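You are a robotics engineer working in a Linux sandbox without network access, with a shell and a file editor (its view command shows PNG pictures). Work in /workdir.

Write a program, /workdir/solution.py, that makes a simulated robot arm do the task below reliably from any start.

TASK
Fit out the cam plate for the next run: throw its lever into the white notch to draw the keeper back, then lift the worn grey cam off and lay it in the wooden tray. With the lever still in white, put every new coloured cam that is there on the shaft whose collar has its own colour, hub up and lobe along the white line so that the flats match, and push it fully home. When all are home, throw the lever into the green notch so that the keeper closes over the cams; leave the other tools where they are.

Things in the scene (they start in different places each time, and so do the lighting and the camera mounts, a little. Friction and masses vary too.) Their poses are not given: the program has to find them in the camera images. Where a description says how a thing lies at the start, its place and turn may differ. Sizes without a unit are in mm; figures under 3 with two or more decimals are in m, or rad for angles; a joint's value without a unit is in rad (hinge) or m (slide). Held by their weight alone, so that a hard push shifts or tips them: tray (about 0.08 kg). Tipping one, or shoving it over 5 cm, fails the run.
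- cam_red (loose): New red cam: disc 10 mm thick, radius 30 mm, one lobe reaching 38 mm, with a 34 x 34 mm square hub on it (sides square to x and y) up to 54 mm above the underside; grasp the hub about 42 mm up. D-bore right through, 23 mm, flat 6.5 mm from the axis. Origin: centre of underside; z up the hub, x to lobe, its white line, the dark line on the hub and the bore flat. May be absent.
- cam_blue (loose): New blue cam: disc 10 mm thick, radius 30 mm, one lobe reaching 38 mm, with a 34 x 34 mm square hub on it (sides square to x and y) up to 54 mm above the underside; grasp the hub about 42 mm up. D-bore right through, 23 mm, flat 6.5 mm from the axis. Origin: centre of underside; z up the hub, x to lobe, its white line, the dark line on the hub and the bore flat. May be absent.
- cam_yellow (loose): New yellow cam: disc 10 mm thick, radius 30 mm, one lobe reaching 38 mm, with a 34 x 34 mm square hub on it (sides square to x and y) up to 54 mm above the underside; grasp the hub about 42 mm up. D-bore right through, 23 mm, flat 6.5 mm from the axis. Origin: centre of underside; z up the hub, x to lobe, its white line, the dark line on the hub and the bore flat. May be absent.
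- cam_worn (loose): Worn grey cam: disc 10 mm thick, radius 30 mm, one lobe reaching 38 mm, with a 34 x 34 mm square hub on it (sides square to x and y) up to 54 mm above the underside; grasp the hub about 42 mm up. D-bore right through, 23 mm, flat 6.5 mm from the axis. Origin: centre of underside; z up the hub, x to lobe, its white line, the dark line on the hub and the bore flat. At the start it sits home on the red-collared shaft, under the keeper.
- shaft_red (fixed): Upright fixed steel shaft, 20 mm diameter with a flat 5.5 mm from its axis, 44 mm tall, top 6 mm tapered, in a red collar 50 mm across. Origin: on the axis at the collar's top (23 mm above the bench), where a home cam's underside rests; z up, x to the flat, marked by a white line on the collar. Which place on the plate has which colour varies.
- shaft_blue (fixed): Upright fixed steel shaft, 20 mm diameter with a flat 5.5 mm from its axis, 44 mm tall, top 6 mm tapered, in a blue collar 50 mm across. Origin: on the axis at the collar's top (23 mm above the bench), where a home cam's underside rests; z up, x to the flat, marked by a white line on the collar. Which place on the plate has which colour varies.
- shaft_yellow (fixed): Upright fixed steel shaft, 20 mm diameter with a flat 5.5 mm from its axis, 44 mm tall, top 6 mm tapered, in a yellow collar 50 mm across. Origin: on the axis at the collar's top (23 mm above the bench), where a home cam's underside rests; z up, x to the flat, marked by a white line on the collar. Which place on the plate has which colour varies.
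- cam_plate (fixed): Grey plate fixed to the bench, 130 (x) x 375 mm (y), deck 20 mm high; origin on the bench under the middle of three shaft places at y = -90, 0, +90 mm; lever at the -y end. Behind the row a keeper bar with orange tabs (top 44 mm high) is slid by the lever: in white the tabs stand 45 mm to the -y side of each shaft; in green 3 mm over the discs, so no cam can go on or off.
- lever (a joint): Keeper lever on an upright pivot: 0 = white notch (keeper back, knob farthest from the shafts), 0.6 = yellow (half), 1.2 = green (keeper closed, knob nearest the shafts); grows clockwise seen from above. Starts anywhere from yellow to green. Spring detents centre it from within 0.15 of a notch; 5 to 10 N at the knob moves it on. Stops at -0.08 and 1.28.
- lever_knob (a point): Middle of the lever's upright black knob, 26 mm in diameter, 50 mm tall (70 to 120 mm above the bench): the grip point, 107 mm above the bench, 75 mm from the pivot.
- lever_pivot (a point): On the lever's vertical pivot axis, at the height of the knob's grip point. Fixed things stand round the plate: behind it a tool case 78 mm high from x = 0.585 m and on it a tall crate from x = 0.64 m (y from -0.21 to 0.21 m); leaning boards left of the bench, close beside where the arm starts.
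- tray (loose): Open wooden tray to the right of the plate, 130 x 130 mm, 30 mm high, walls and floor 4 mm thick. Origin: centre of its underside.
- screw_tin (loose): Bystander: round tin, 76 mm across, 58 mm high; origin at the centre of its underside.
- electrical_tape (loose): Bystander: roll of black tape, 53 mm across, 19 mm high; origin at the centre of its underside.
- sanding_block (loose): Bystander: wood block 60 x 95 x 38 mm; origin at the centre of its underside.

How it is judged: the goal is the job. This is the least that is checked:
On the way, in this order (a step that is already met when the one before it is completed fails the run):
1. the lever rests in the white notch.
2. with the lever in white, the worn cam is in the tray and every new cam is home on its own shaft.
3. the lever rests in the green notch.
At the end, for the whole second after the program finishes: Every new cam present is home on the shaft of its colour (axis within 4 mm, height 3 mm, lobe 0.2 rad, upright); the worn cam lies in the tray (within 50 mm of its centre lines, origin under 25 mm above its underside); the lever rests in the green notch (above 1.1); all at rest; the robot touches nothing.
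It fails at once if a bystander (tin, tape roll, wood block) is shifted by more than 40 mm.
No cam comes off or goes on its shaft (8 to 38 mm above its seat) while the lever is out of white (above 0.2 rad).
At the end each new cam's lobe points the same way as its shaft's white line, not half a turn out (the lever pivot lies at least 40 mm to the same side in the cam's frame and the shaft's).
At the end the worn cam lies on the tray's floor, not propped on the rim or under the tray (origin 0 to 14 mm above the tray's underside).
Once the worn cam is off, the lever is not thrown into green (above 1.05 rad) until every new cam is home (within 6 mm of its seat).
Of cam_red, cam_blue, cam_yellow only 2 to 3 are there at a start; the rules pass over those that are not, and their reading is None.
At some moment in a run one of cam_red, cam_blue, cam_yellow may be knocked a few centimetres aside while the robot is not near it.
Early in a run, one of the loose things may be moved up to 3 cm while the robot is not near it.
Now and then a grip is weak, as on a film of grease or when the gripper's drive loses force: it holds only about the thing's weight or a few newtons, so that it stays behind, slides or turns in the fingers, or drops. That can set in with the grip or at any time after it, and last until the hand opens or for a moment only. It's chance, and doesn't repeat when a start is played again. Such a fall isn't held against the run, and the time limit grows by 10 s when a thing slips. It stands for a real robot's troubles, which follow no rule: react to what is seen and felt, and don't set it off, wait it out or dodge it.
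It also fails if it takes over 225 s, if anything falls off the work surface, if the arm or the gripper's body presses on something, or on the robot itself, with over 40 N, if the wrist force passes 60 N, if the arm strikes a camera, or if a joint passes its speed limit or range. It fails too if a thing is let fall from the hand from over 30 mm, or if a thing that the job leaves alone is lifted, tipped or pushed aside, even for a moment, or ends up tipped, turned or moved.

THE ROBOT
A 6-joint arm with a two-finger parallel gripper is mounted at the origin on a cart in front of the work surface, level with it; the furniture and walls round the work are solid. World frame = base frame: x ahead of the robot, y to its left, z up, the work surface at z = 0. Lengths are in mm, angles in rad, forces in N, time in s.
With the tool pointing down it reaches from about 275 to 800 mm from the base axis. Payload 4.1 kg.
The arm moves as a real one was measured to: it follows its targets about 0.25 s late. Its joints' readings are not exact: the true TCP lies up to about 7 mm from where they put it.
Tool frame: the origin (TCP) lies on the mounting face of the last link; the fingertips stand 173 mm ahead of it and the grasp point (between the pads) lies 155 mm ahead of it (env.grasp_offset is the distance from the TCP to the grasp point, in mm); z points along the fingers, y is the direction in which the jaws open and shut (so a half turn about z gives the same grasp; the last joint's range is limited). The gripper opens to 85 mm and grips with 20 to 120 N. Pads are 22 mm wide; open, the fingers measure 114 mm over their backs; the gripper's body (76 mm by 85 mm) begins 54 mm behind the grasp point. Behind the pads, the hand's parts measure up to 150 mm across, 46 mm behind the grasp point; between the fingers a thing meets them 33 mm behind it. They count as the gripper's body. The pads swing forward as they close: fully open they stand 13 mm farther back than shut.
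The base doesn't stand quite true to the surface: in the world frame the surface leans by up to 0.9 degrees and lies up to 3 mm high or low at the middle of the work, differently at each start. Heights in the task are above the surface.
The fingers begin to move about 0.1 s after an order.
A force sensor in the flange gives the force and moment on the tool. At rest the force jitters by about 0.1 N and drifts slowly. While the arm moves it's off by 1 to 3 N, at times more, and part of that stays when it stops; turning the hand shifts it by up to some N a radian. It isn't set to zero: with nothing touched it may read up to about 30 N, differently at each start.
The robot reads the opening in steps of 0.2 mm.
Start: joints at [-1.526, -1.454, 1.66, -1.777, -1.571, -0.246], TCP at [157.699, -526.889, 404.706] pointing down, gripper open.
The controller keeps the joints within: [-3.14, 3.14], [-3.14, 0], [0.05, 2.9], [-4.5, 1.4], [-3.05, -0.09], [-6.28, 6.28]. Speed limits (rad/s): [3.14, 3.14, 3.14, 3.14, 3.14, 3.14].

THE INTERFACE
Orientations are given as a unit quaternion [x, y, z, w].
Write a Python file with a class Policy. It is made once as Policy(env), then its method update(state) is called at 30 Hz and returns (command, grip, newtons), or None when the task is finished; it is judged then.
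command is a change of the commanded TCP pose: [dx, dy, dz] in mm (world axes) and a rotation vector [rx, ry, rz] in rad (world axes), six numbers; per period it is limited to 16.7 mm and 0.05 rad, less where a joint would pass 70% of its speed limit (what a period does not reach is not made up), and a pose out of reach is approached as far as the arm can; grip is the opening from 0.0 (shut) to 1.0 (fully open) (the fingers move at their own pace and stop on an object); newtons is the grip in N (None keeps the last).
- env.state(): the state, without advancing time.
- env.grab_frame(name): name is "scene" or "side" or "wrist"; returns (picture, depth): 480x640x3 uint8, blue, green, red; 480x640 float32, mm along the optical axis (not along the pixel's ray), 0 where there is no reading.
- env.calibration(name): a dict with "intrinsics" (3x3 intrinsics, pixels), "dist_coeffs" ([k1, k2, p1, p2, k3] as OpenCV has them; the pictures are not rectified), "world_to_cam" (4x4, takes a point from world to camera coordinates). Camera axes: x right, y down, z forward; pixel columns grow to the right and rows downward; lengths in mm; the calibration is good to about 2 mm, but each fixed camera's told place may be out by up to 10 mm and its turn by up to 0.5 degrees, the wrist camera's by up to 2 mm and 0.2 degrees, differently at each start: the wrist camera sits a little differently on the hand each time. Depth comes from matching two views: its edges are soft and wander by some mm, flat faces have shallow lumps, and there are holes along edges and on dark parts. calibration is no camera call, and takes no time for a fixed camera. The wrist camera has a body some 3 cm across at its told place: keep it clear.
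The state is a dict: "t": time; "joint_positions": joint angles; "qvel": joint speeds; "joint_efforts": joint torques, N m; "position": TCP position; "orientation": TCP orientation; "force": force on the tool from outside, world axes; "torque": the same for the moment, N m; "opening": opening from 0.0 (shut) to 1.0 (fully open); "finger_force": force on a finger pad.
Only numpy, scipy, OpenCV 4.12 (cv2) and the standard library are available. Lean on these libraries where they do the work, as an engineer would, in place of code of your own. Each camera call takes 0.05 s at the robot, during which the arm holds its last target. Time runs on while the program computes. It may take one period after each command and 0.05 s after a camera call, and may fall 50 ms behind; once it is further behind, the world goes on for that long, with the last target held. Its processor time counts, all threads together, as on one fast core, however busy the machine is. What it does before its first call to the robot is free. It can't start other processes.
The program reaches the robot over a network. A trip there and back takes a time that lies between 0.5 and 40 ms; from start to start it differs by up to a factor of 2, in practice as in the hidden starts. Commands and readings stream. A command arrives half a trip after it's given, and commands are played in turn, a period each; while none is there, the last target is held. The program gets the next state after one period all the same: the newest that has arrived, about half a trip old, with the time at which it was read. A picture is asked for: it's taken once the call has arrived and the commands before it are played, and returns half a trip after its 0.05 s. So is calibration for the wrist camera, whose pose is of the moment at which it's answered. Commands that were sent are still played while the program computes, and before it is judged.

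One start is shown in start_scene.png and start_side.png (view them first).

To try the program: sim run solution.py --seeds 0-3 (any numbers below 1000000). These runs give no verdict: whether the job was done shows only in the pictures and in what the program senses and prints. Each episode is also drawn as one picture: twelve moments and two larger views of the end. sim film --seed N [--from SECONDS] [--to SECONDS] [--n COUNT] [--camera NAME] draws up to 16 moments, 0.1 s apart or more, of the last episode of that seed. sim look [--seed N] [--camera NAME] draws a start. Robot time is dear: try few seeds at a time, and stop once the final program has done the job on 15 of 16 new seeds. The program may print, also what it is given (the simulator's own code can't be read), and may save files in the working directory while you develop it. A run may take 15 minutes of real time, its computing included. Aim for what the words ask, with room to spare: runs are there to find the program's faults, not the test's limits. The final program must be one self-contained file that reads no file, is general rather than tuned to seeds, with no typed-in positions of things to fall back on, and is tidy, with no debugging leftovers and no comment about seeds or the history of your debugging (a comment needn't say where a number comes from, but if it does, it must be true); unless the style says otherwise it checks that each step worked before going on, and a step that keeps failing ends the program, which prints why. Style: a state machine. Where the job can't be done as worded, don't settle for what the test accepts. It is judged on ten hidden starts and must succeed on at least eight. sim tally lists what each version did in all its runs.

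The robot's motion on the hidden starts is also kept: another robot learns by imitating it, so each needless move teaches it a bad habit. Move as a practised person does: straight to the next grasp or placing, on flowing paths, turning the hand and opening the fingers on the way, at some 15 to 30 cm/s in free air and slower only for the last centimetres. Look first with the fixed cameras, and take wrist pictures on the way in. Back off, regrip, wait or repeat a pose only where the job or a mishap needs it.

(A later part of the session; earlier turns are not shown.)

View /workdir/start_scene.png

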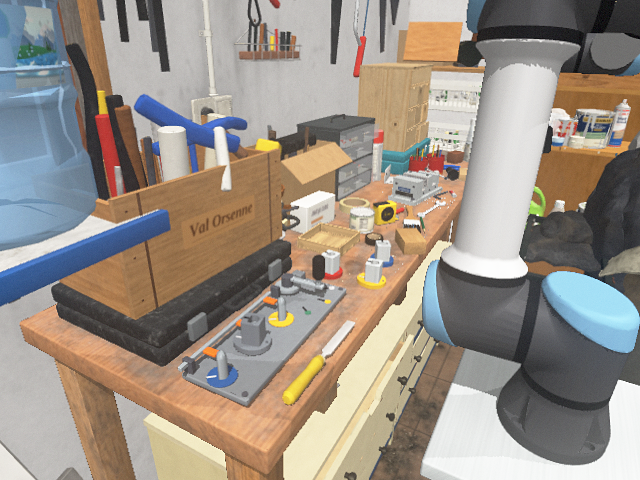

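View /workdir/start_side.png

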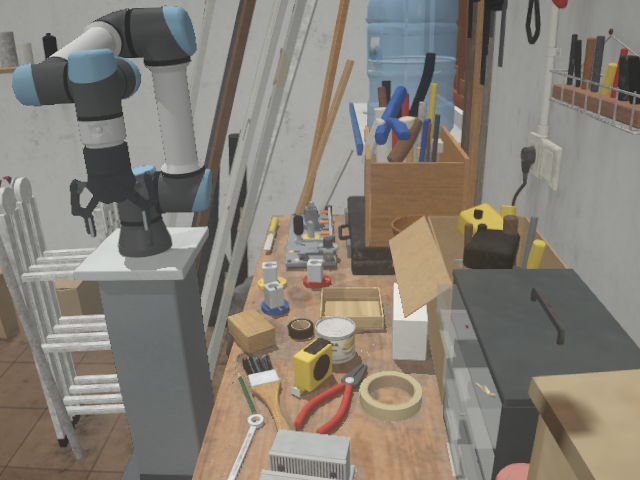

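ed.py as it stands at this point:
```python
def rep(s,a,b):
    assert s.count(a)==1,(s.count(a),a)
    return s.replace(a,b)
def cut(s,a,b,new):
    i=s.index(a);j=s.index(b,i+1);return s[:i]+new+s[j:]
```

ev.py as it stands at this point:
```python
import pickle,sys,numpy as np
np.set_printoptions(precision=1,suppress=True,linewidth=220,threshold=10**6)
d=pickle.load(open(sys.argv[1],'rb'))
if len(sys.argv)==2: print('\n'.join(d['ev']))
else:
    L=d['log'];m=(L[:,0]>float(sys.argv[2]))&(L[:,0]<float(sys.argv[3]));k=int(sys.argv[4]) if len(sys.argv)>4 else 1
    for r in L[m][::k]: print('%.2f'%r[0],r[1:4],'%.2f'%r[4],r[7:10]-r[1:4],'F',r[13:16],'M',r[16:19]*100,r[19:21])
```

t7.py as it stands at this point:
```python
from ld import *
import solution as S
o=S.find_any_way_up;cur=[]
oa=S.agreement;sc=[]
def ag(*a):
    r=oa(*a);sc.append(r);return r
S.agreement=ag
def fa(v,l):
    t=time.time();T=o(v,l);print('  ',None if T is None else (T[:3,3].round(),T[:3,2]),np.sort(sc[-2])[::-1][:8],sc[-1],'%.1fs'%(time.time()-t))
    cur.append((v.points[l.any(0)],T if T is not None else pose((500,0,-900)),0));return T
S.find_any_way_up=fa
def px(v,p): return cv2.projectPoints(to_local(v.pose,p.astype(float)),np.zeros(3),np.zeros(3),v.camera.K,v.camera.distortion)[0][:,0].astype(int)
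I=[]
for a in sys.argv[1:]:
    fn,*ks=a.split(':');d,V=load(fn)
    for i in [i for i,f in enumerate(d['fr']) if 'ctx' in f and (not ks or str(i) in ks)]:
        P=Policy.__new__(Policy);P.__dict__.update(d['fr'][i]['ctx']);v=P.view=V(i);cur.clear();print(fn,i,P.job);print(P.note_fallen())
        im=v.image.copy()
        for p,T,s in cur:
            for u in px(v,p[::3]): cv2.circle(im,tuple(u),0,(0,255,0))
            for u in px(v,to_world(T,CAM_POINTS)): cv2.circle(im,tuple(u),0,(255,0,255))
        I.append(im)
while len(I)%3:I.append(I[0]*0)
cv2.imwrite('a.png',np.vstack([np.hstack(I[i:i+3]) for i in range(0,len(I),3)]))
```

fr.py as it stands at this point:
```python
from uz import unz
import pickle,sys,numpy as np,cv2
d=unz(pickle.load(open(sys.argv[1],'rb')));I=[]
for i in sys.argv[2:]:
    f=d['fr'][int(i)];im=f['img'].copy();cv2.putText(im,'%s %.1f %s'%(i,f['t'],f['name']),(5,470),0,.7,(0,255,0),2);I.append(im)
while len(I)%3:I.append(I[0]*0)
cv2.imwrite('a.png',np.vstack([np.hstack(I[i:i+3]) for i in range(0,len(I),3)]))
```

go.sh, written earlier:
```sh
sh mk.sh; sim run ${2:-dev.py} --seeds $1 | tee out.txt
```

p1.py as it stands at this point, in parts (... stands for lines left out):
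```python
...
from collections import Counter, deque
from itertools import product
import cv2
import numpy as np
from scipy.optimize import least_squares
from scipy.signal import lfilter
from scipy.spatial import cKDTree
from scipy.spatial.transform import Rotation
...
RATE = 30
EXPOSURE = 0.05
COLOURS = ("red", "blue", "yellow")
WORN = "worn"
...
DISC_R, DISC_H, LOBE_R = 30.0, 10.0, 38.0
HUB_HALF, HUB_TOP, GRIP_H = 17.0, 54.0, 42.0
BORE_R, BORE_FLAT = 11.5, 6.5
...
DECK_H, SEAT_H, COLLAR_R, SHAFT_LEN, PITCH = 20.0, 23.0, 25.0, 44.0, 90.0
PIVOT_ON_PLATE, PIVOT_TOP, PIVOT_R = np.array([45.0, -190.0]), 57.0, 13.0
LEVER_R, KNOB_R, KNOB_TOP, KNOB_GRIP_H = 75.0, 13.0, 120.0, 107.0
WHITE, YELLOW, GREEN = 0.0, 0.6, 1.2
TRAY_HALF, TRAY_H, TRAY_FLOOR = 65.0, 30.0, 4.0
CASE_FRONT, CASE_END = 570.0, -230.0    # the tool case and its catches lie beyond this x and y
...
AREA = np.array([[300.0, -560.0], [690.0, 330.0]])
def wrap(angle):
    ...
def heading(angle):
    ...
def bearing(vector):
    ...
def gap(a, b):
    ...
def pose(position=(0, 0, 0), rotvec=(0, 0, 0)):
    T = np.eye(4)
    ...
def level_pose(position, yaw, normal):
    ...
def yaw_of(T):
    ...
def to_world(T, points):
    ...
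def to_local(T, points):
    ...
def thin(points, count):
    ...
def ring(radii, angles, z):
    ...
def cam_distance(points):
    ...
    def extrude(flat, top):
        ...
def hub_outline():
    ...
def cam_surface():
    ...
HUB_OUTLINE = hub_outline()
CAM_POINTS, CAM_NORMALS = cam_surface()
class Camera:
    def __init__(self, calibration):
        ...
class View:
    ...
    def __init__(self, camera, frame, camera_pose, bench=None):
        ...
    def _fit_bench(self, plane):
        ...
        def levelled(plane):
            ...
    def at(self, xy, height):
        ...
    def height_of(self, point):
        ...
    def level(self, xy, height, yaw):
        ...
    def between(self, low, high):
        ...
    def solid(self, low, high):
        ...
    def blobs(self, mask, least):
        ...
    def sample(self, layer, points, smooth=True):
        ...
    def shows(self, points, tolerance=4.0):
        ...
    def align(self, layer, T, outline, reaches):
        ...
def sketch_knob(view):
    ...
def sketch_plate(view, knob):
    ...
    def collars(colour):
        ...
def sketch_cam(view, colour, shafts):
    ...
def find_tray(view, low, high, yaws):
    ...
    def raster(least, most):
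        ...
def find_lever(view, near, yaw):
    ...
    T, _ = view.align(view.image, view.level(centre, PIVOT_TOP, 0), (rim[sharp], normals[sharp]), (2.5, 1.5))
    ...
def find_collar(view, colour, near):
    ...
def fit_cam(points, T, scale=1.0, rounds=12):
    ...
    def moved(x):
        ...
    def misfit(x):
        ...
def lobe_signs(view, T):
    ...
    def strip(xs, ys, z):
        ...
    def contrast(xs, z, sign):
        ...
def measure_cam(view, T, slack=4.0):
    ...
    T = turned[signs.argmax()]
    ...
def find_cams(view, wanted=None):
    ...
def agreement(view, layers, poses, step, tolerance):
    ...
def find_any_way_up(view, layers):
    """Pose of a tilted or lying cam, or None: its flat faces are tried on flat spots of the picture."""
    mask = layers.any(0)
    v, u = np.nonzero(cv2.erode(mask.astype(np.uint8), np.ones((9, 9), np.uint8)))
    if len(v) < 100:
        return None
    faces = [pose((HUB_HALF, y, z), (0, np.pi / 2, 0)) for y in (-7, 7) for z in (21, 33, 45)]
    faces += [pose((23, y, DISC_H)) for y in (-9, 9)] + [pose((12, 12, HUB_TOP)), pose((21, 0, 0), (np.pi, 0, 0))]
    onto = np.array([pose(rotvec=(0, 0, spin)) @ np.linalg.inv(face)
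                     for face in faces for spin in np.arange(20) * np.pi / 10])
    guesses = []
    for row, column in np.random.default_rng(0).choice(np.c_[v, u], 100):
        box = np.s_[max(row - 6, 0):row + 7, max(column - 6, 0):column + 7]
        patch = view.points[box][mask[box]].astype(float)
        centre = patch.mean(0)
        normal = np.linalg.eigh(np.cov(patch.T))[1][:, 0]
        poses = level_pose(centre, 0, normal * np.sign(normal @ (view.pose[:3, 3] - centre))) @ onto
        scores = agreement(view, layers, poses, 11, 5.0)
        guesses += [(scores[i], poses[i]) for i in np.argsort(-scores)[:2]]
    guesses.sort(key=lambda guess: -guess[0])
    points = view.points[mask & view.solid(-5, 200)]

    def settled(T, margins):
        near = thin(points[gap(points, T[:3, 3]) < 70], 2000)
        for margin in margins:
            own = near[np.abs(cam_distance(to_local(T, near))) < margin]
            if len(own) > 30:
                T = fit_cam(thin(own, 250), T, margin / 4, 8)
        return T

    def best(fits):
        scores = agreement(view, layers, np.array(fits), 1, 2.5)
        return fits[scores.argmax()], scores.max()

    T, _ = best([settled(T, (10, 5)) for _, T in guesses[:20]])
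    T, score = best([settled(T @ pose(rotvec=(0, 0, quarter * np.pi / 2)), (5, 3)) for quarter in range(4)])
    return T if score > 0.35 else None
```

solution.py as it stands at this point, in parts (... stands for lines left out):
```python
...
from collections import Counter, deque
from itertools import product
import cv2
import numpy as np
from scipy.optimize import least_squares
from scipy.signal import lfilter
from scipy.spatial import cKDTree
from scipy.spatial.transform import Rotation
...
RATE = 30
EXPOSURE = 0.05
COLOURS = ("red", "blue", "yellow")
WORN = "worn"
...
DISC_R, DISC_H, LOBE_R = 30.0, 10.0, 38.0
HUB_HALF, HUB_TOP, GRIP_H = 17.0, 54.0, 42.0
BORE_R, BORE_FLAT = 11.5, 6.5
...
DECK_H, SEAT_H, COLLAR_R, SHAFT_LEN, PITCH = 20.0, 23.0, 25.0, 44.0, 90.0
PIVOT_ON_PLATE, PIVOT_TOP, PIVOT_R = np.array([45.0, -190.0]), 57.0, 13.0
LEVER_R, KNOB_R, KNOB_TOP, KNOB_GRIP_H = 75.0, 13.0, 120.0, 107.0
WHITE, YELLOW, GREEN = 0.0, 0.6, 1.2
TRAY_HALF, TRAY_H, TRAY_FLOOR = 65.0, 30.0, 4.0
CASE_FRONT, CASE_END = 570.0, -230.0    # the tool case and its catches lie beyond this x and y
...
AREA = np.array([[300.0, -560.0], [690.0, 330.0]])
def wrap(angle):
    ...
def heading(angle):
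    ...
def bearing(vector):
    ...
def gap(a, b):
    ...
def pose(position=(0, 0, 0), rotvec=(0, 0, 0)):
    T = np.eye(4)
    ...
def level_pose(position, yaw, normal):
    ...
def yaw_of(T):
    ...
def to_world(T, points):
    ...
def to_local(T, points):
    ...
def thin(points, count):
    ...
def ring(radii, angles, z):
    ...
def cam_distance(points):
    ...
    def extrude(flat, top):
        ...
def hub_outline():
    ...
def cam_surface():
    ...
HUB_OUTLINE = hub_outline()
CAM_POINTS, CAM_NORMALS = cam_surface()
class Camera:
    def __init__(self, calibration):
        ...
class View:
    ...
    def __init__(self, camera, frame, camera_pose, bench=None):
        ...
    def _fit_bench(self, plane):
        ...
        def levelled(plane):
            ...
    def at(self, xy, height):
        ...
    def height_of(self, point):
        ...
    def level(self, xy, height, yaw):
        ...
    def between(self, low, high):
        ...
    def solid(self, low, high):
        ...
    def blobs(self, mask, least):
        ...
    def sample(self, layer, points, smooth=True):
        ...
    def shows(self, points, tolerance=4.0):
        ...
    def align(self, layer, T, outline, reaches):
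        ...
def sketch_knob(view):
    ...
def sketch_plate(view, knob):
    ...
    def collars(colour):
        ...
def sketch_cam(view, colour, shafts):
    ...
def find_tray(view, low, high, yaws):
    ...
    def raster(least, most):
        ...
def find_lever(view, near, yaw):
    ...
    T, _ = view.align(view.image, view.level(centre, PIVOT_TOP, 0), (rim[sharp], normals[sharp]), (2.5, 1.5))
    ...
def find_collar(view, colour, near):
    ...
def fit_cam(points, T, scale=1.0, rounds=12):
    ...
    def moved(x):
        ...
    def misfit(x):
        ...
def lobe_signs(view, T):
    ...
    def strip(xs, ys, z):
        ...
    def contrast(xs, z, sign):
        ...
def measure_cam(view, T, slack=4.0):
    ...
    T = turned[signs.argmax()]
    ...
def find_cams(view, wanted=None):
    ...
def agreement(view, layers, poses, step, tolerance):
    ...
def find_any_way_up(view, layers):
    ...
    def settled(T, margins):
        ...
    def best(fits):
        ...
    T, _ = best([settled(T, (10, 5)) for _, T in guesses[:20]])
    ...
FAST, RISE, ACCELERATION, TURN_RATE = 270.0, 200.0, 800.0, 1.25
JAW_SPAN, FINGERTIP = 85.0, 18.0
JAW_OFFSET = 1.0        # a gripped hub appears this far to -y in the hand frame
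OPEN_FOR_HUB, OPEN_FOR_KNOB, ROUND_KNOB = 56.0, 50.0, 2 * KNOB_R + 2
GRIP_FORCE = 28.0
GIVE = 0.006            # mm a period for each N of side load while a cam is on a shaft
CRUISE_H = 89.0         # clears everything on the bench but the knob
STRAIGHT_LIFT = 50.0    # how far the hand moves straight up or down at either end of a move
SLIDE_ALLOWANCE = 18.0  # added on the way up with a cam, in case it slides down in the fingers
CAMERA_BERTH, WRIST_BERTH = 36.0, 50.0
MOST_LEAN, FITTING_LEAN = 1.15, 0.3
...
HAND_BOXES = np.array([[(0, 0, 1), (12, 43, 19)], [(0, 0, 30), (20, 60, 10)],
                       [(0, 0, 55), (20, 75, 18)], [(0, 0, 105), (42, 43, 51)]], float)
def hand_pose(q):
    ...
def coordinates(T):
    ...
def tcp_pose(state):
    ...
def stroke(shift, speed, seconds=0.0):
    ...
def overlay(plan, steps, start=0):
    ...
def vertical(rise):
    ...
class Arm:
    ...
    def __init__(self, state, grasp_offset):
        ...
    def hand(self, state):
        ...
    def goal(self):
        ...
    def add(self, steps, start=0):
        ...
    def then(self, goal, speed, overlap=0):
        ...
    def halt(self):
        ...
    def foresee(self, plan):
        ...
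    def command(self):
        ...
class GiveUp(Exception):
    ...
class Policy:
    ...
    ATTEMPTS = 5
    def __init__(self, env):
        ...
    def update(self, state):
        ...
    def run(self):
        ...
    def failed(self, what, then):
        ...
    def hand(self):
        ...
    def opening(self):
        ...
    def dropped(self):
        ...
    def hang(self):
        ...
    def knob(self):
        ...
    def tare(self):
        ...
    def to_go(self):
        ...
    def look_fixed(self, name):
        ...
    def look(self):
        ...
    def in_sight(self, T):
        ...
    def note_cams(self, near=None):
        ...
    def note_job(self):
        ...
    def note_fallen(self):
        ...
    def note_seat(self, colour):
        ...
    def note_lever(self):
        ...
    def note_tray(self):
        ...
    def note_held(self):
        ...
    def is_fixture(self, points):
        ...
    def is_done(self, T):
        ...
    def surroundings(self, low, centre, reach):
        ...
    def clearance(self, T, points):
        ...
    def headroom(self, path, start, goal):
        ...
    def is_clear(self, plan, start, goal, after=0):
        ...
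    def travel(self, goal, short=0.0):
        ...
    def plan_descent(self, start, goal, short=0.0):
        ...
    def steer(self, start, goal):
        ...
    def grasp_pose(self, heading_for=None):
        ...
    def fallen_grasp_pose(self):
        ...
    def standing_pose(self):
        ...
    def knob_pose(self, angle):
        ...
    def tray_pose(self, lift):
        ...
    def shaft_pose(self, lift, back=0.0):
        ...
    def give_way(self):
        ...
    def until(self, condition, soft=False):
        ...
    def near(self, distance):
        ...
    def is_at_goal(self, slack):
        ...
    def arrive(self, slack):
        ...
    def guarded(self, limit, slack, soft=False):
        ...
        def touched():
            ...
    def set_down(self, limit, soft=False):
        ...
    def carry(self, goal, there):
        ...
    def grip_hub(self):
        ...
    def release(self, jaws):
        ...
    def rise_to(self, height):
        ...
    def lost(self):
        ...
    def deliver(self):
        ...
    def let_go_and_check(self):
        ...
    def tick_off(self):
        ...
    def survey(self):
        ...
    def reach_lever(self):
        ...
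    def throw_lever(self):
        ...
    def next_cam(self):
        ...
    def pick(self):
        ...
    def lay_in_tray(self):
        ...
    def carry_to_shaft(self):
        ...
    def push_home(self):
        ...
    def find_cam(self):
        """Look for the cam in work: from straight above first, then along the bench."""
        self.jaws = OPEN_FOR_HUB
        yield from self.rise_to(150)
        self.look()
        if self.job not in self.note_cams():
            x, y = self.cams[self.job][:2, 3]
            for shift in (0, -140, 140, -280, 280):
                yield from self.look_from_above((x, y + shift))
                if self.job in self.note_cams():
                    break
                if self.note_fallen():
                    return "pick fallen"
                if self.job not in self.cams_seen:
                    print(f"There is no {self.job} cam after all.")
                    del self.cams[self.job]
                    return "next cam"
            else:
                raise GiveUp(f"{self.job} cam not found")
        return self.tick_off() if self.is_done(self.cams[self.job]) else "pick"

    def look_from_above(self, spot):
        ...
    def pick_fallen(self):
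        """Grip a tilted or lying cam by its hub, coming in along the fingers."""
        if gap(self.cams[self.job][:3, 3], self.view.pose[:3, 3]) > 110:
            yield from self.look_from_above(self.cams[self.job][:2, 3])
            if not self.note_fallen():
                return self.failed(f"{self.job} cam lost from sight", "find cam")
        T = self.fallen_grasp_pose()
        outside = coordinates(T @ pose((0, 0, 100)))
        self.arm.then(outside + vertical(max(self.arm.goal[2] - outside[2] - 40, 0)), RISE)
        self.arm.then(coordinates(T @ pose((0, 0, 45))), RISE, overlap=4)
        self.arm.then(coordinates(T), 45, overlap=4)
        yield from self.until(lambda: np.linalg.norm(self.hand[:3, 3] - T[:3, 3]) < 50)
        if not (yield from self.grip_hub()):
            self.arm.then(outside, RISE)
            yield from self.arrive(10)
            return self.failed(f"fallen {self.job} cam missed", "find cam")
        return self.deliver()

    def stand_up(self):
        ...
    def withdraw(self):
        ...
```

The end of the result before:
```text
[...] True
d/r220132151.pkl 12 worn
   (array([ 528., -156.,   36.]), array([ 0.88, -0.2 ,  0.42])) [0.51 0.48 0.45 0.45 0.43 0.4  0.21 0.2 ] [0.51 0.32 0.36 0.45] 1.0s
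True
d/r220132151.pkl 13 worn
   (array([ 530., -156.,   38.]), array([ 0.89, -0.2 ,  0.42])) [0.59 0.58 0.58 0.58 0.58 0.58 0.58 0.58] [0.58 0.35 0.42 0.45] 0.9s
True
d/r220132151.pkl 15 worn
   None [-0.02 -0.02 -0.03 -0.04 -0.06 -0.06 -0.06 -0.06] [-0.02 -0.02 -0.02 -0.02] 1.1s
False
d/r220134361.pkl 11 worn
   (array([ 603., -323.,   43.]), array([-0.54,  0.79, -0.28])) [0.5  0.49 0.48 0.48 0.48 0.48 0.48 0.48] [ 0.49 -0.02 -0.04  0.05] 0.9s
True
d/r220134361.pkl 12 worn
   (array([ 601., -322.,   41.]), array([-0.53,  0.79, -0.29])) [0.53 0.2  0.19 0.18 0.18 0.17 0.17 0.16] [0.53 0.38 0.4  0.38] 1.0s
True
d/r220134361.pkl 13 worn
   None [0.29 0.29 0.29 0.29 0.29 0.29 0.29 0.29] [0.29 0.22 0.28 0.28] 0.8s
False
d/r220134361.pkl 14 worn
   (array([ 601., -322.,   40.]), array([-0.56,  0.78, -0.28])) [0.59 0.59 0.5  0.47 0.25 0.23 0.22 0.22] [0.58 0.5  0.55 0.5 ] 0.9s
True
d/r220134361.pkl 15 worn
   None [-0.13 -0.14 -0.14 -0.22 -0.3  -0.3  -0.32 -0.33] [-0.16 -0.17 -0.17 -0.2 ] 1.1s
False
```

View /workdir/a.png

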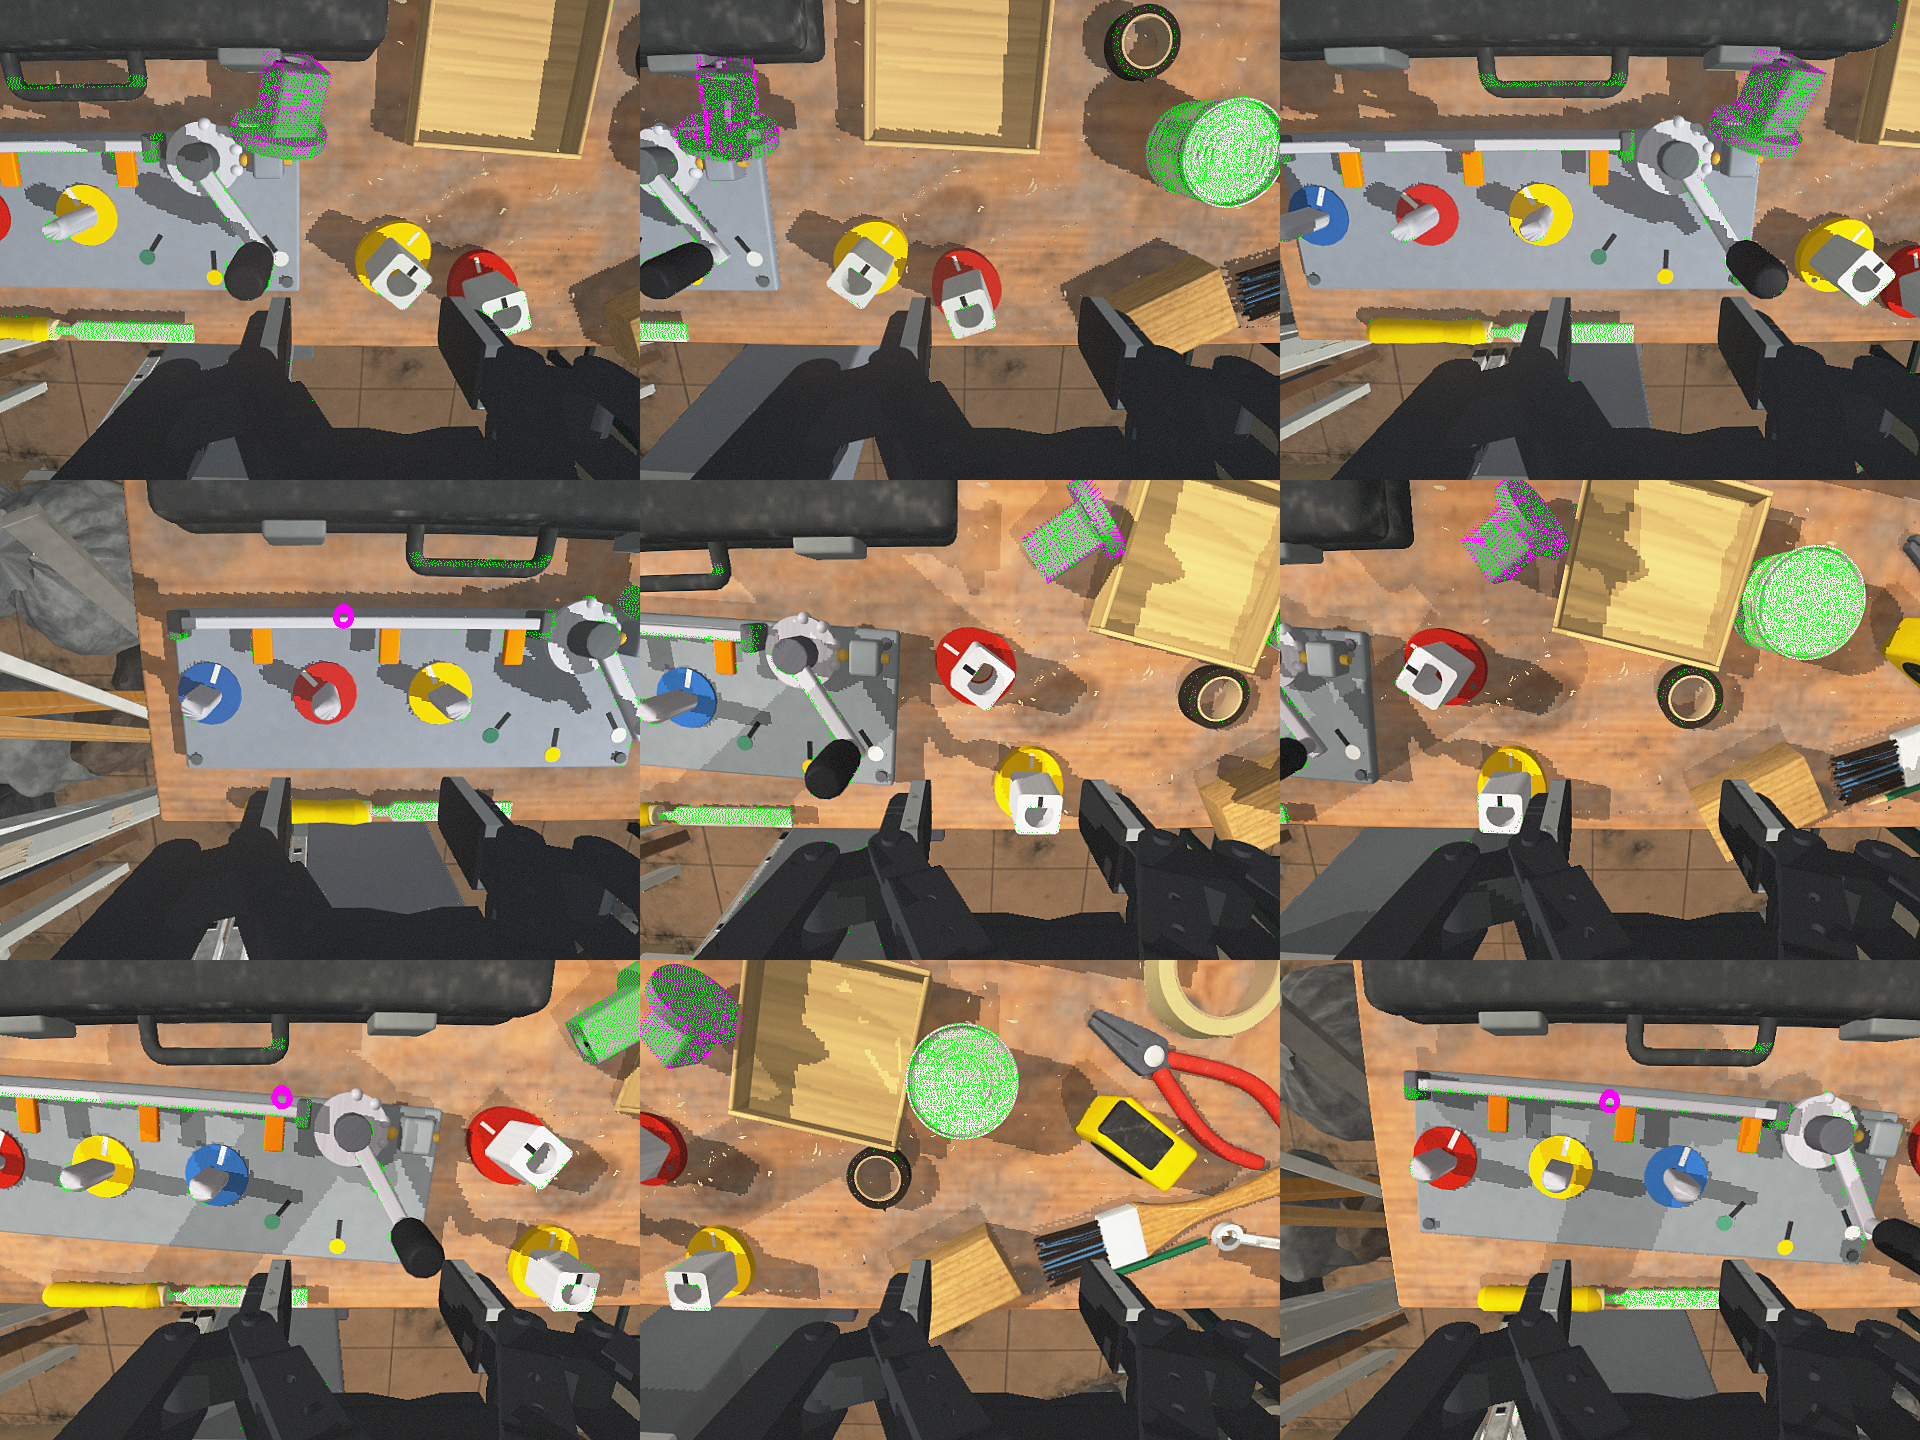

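```bash
cd /workdir; python3 - <<'E'
from ed import *
s=open('p1.py').read()
s=rep(s,"score > 0.35","score > 0.3");s=rep(s,"np.c_[v, u], 100)","np.c_[v, u], 150)")
open('p1.py','w').write(s)
s=open('p2.py').read()
s=rep(s,'''            if not self.note_fallen():
                return self.failed(f"{self.job} cam lost from sight", "find cam")
''','''            self.note_fallen()
        if gap(self.cams[self.job][:3, 3], self.tray[:3, 3]) < 150:
            self.note_tray()
''')
open('p2.py','w').write(s)
E
cat > dr.sh <<'E'
sh go.sh $1 drop.py | grep -v drawn;  for f in $(grep -o 'd/r.*pkl' out.txt); do echo $f; python3 ev.py $f | grep -E '>> (find|pick f|stand)|fallen|fgrasp|stand '; done
E
sh dr.sh 20,22,23
```

```text
seed 20: stopped at 65.18 s: the arm or the gripper's body pressed on something with over 40 N (arm wrist1 on lever_c3) (65.18 s, 4.86 s of it while the program computed)
  peaks (forces smoothed over 0.04 s; joint_speed as a share of its limit): {'wrist_N': 49.48, 'joint_speed': 0.44}
  printed:
    10.7 s: worn cam slipped out of the fingers
    18.7 s: fallen worn cam missed
    28.7 s: fallen worn cam missed
    38.8 s: fallen worn cam missed
    48.9 s: fallen worn cam missed
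seed 22: stopped at 32.01 s: the force at the wrist passed 60 N (32.01 s, 5.17 s of it while the program computed)
  peaks (forces smoothed over 0.04 s; joint_speed as a share of its limit): {'wrist_N': 60.09, 'joint_speed': 0.63}
  printed:
    10.2 s: worn cam slipped out of the fingers
    26.2 s: fallen worn cam missed
seed 23: ran (34.88 s, 1.14 s of it while the program computed)
  peaks (forces smoothed over 0.04 s; joint_speed as a share of its limit): {'wrist_N': 32.15, 'joint_speed': 0.47}
  printed:
    10.9 s: worn cam slipped out of the fingers
    23.1 s: red cam slipped out of the fingers
    Stopped in 'find cam': red cam not found
    d/r220424594.pkl
3 run
d/r220424594.pkl
10.87 >> find cam worn
23.05 >> find cam red
24.66   fallen False [478.   7. 141.] [-0.    0.02  1.  ]
26.15   fallen False [478.   7. 141.] [-0.    0.02  1.  ]
28.12   fallen False [478.   7. 141.] [-0.    0.02  1.  ]
30.61   fallen False [478.   7. 141.] [-0.    0.02  1.  ]
33.38   fallen False [478.   7. 141.] [-0.    0.02  1.  ]
```

```bash
cd /workdir; sim film --seed 22 --from 9.5 --to 32 --n 16 --camera wrist; sim film --seed 20 --from 13 --to 65 --n 16 --camera scene; python3 ev.py d/r220424594.pkl | tail -22; python3 t7.py d/r220424594.pkl
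```

```text
picture: /workdir/pics/part_0_22.png
picture: /workdir/pics/part_1_20.png
19.91   job True (493.2 -238.6 9.3 y0.944 t0.022)
21.04 >> carry to shaft red
21.72  look 17 [ 492. -238.  112.]
21.72   held True (0.7 -1.0 -42.2 y0.006 t0.007)
23.05 >> find cam red
23.55  look 18 [471.  75. 183.]
23.55   cams [] {}
24.66  look 19 [444.   8. 213.]
24.66   cams [] {}
24.66   fallen False [478.   7. 141.] [-0.    0.02  1.  ]
26.15  look 20 [ 443. -132.  215.]
26.15   cams ['yellow'] {'yellow': '(386.8 -285.5 11.1 y-0.031 t0.025)'}
26.15   fallen False [478.   7. 141.] [-0.    0.02  1.  ]
28.12  look 21 [443. 146. 208.]
28.12   cams [] {}
28.12   fallen False [478.   7. 141.] [-0.    0.02  1.  ]
30.61  look 22 [ 443. -272.  218.]
30.61   cams ['worn', 'yellow'] {'yellow': '(346.3 -341.4 11.2 y0.286 t0.032)'}
30.61   fallen False [478.   7. 141.] [-0.    0.02  1.  ]
33.38  look 23 [443. 229. 206.]
33.38   cams [] {}
33.38   fallen False [478.   7. 141.] [-0.    0.02  1.  ]
d/r220424594.pkl 19 red
Traceback (most recent call last):
  File "/workdir/t7.py", line 17, in <module>
    P=Policy.__new__(Policy);P.__dict__.update(d['fr'][i]['ctx']);v=P.view=V(i);cur.clear();print(fn,i,P.job);print(P.note_fallen())
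                                                                                                                    ~~~~~~~~~~~~~^^
  File "/workdir/solution.py", line 742, in note_fallen
    T = find_any_way_up(view, layers & loose)
  File "/workdir/t7.py", line 9, in fa
    t=time.time();T=o(v,l);print('  ',None if T is None else (T[:3,3].round(),T[:3,2]),np.sort(sc[-2])[::-1][:8],sc[-1],'%.1fs'%(time.time()-t))
                                                                                               ~~^^^^
IndexError: list index out of range
```

View /workdir/pics/part_0_22.png

View /workdir/pics/part_1_20.png

```bash
cd /workdir; python3 fr.py d/r220424594.pkl 18 19 20 21 22 23
```

View /workdir/a.png

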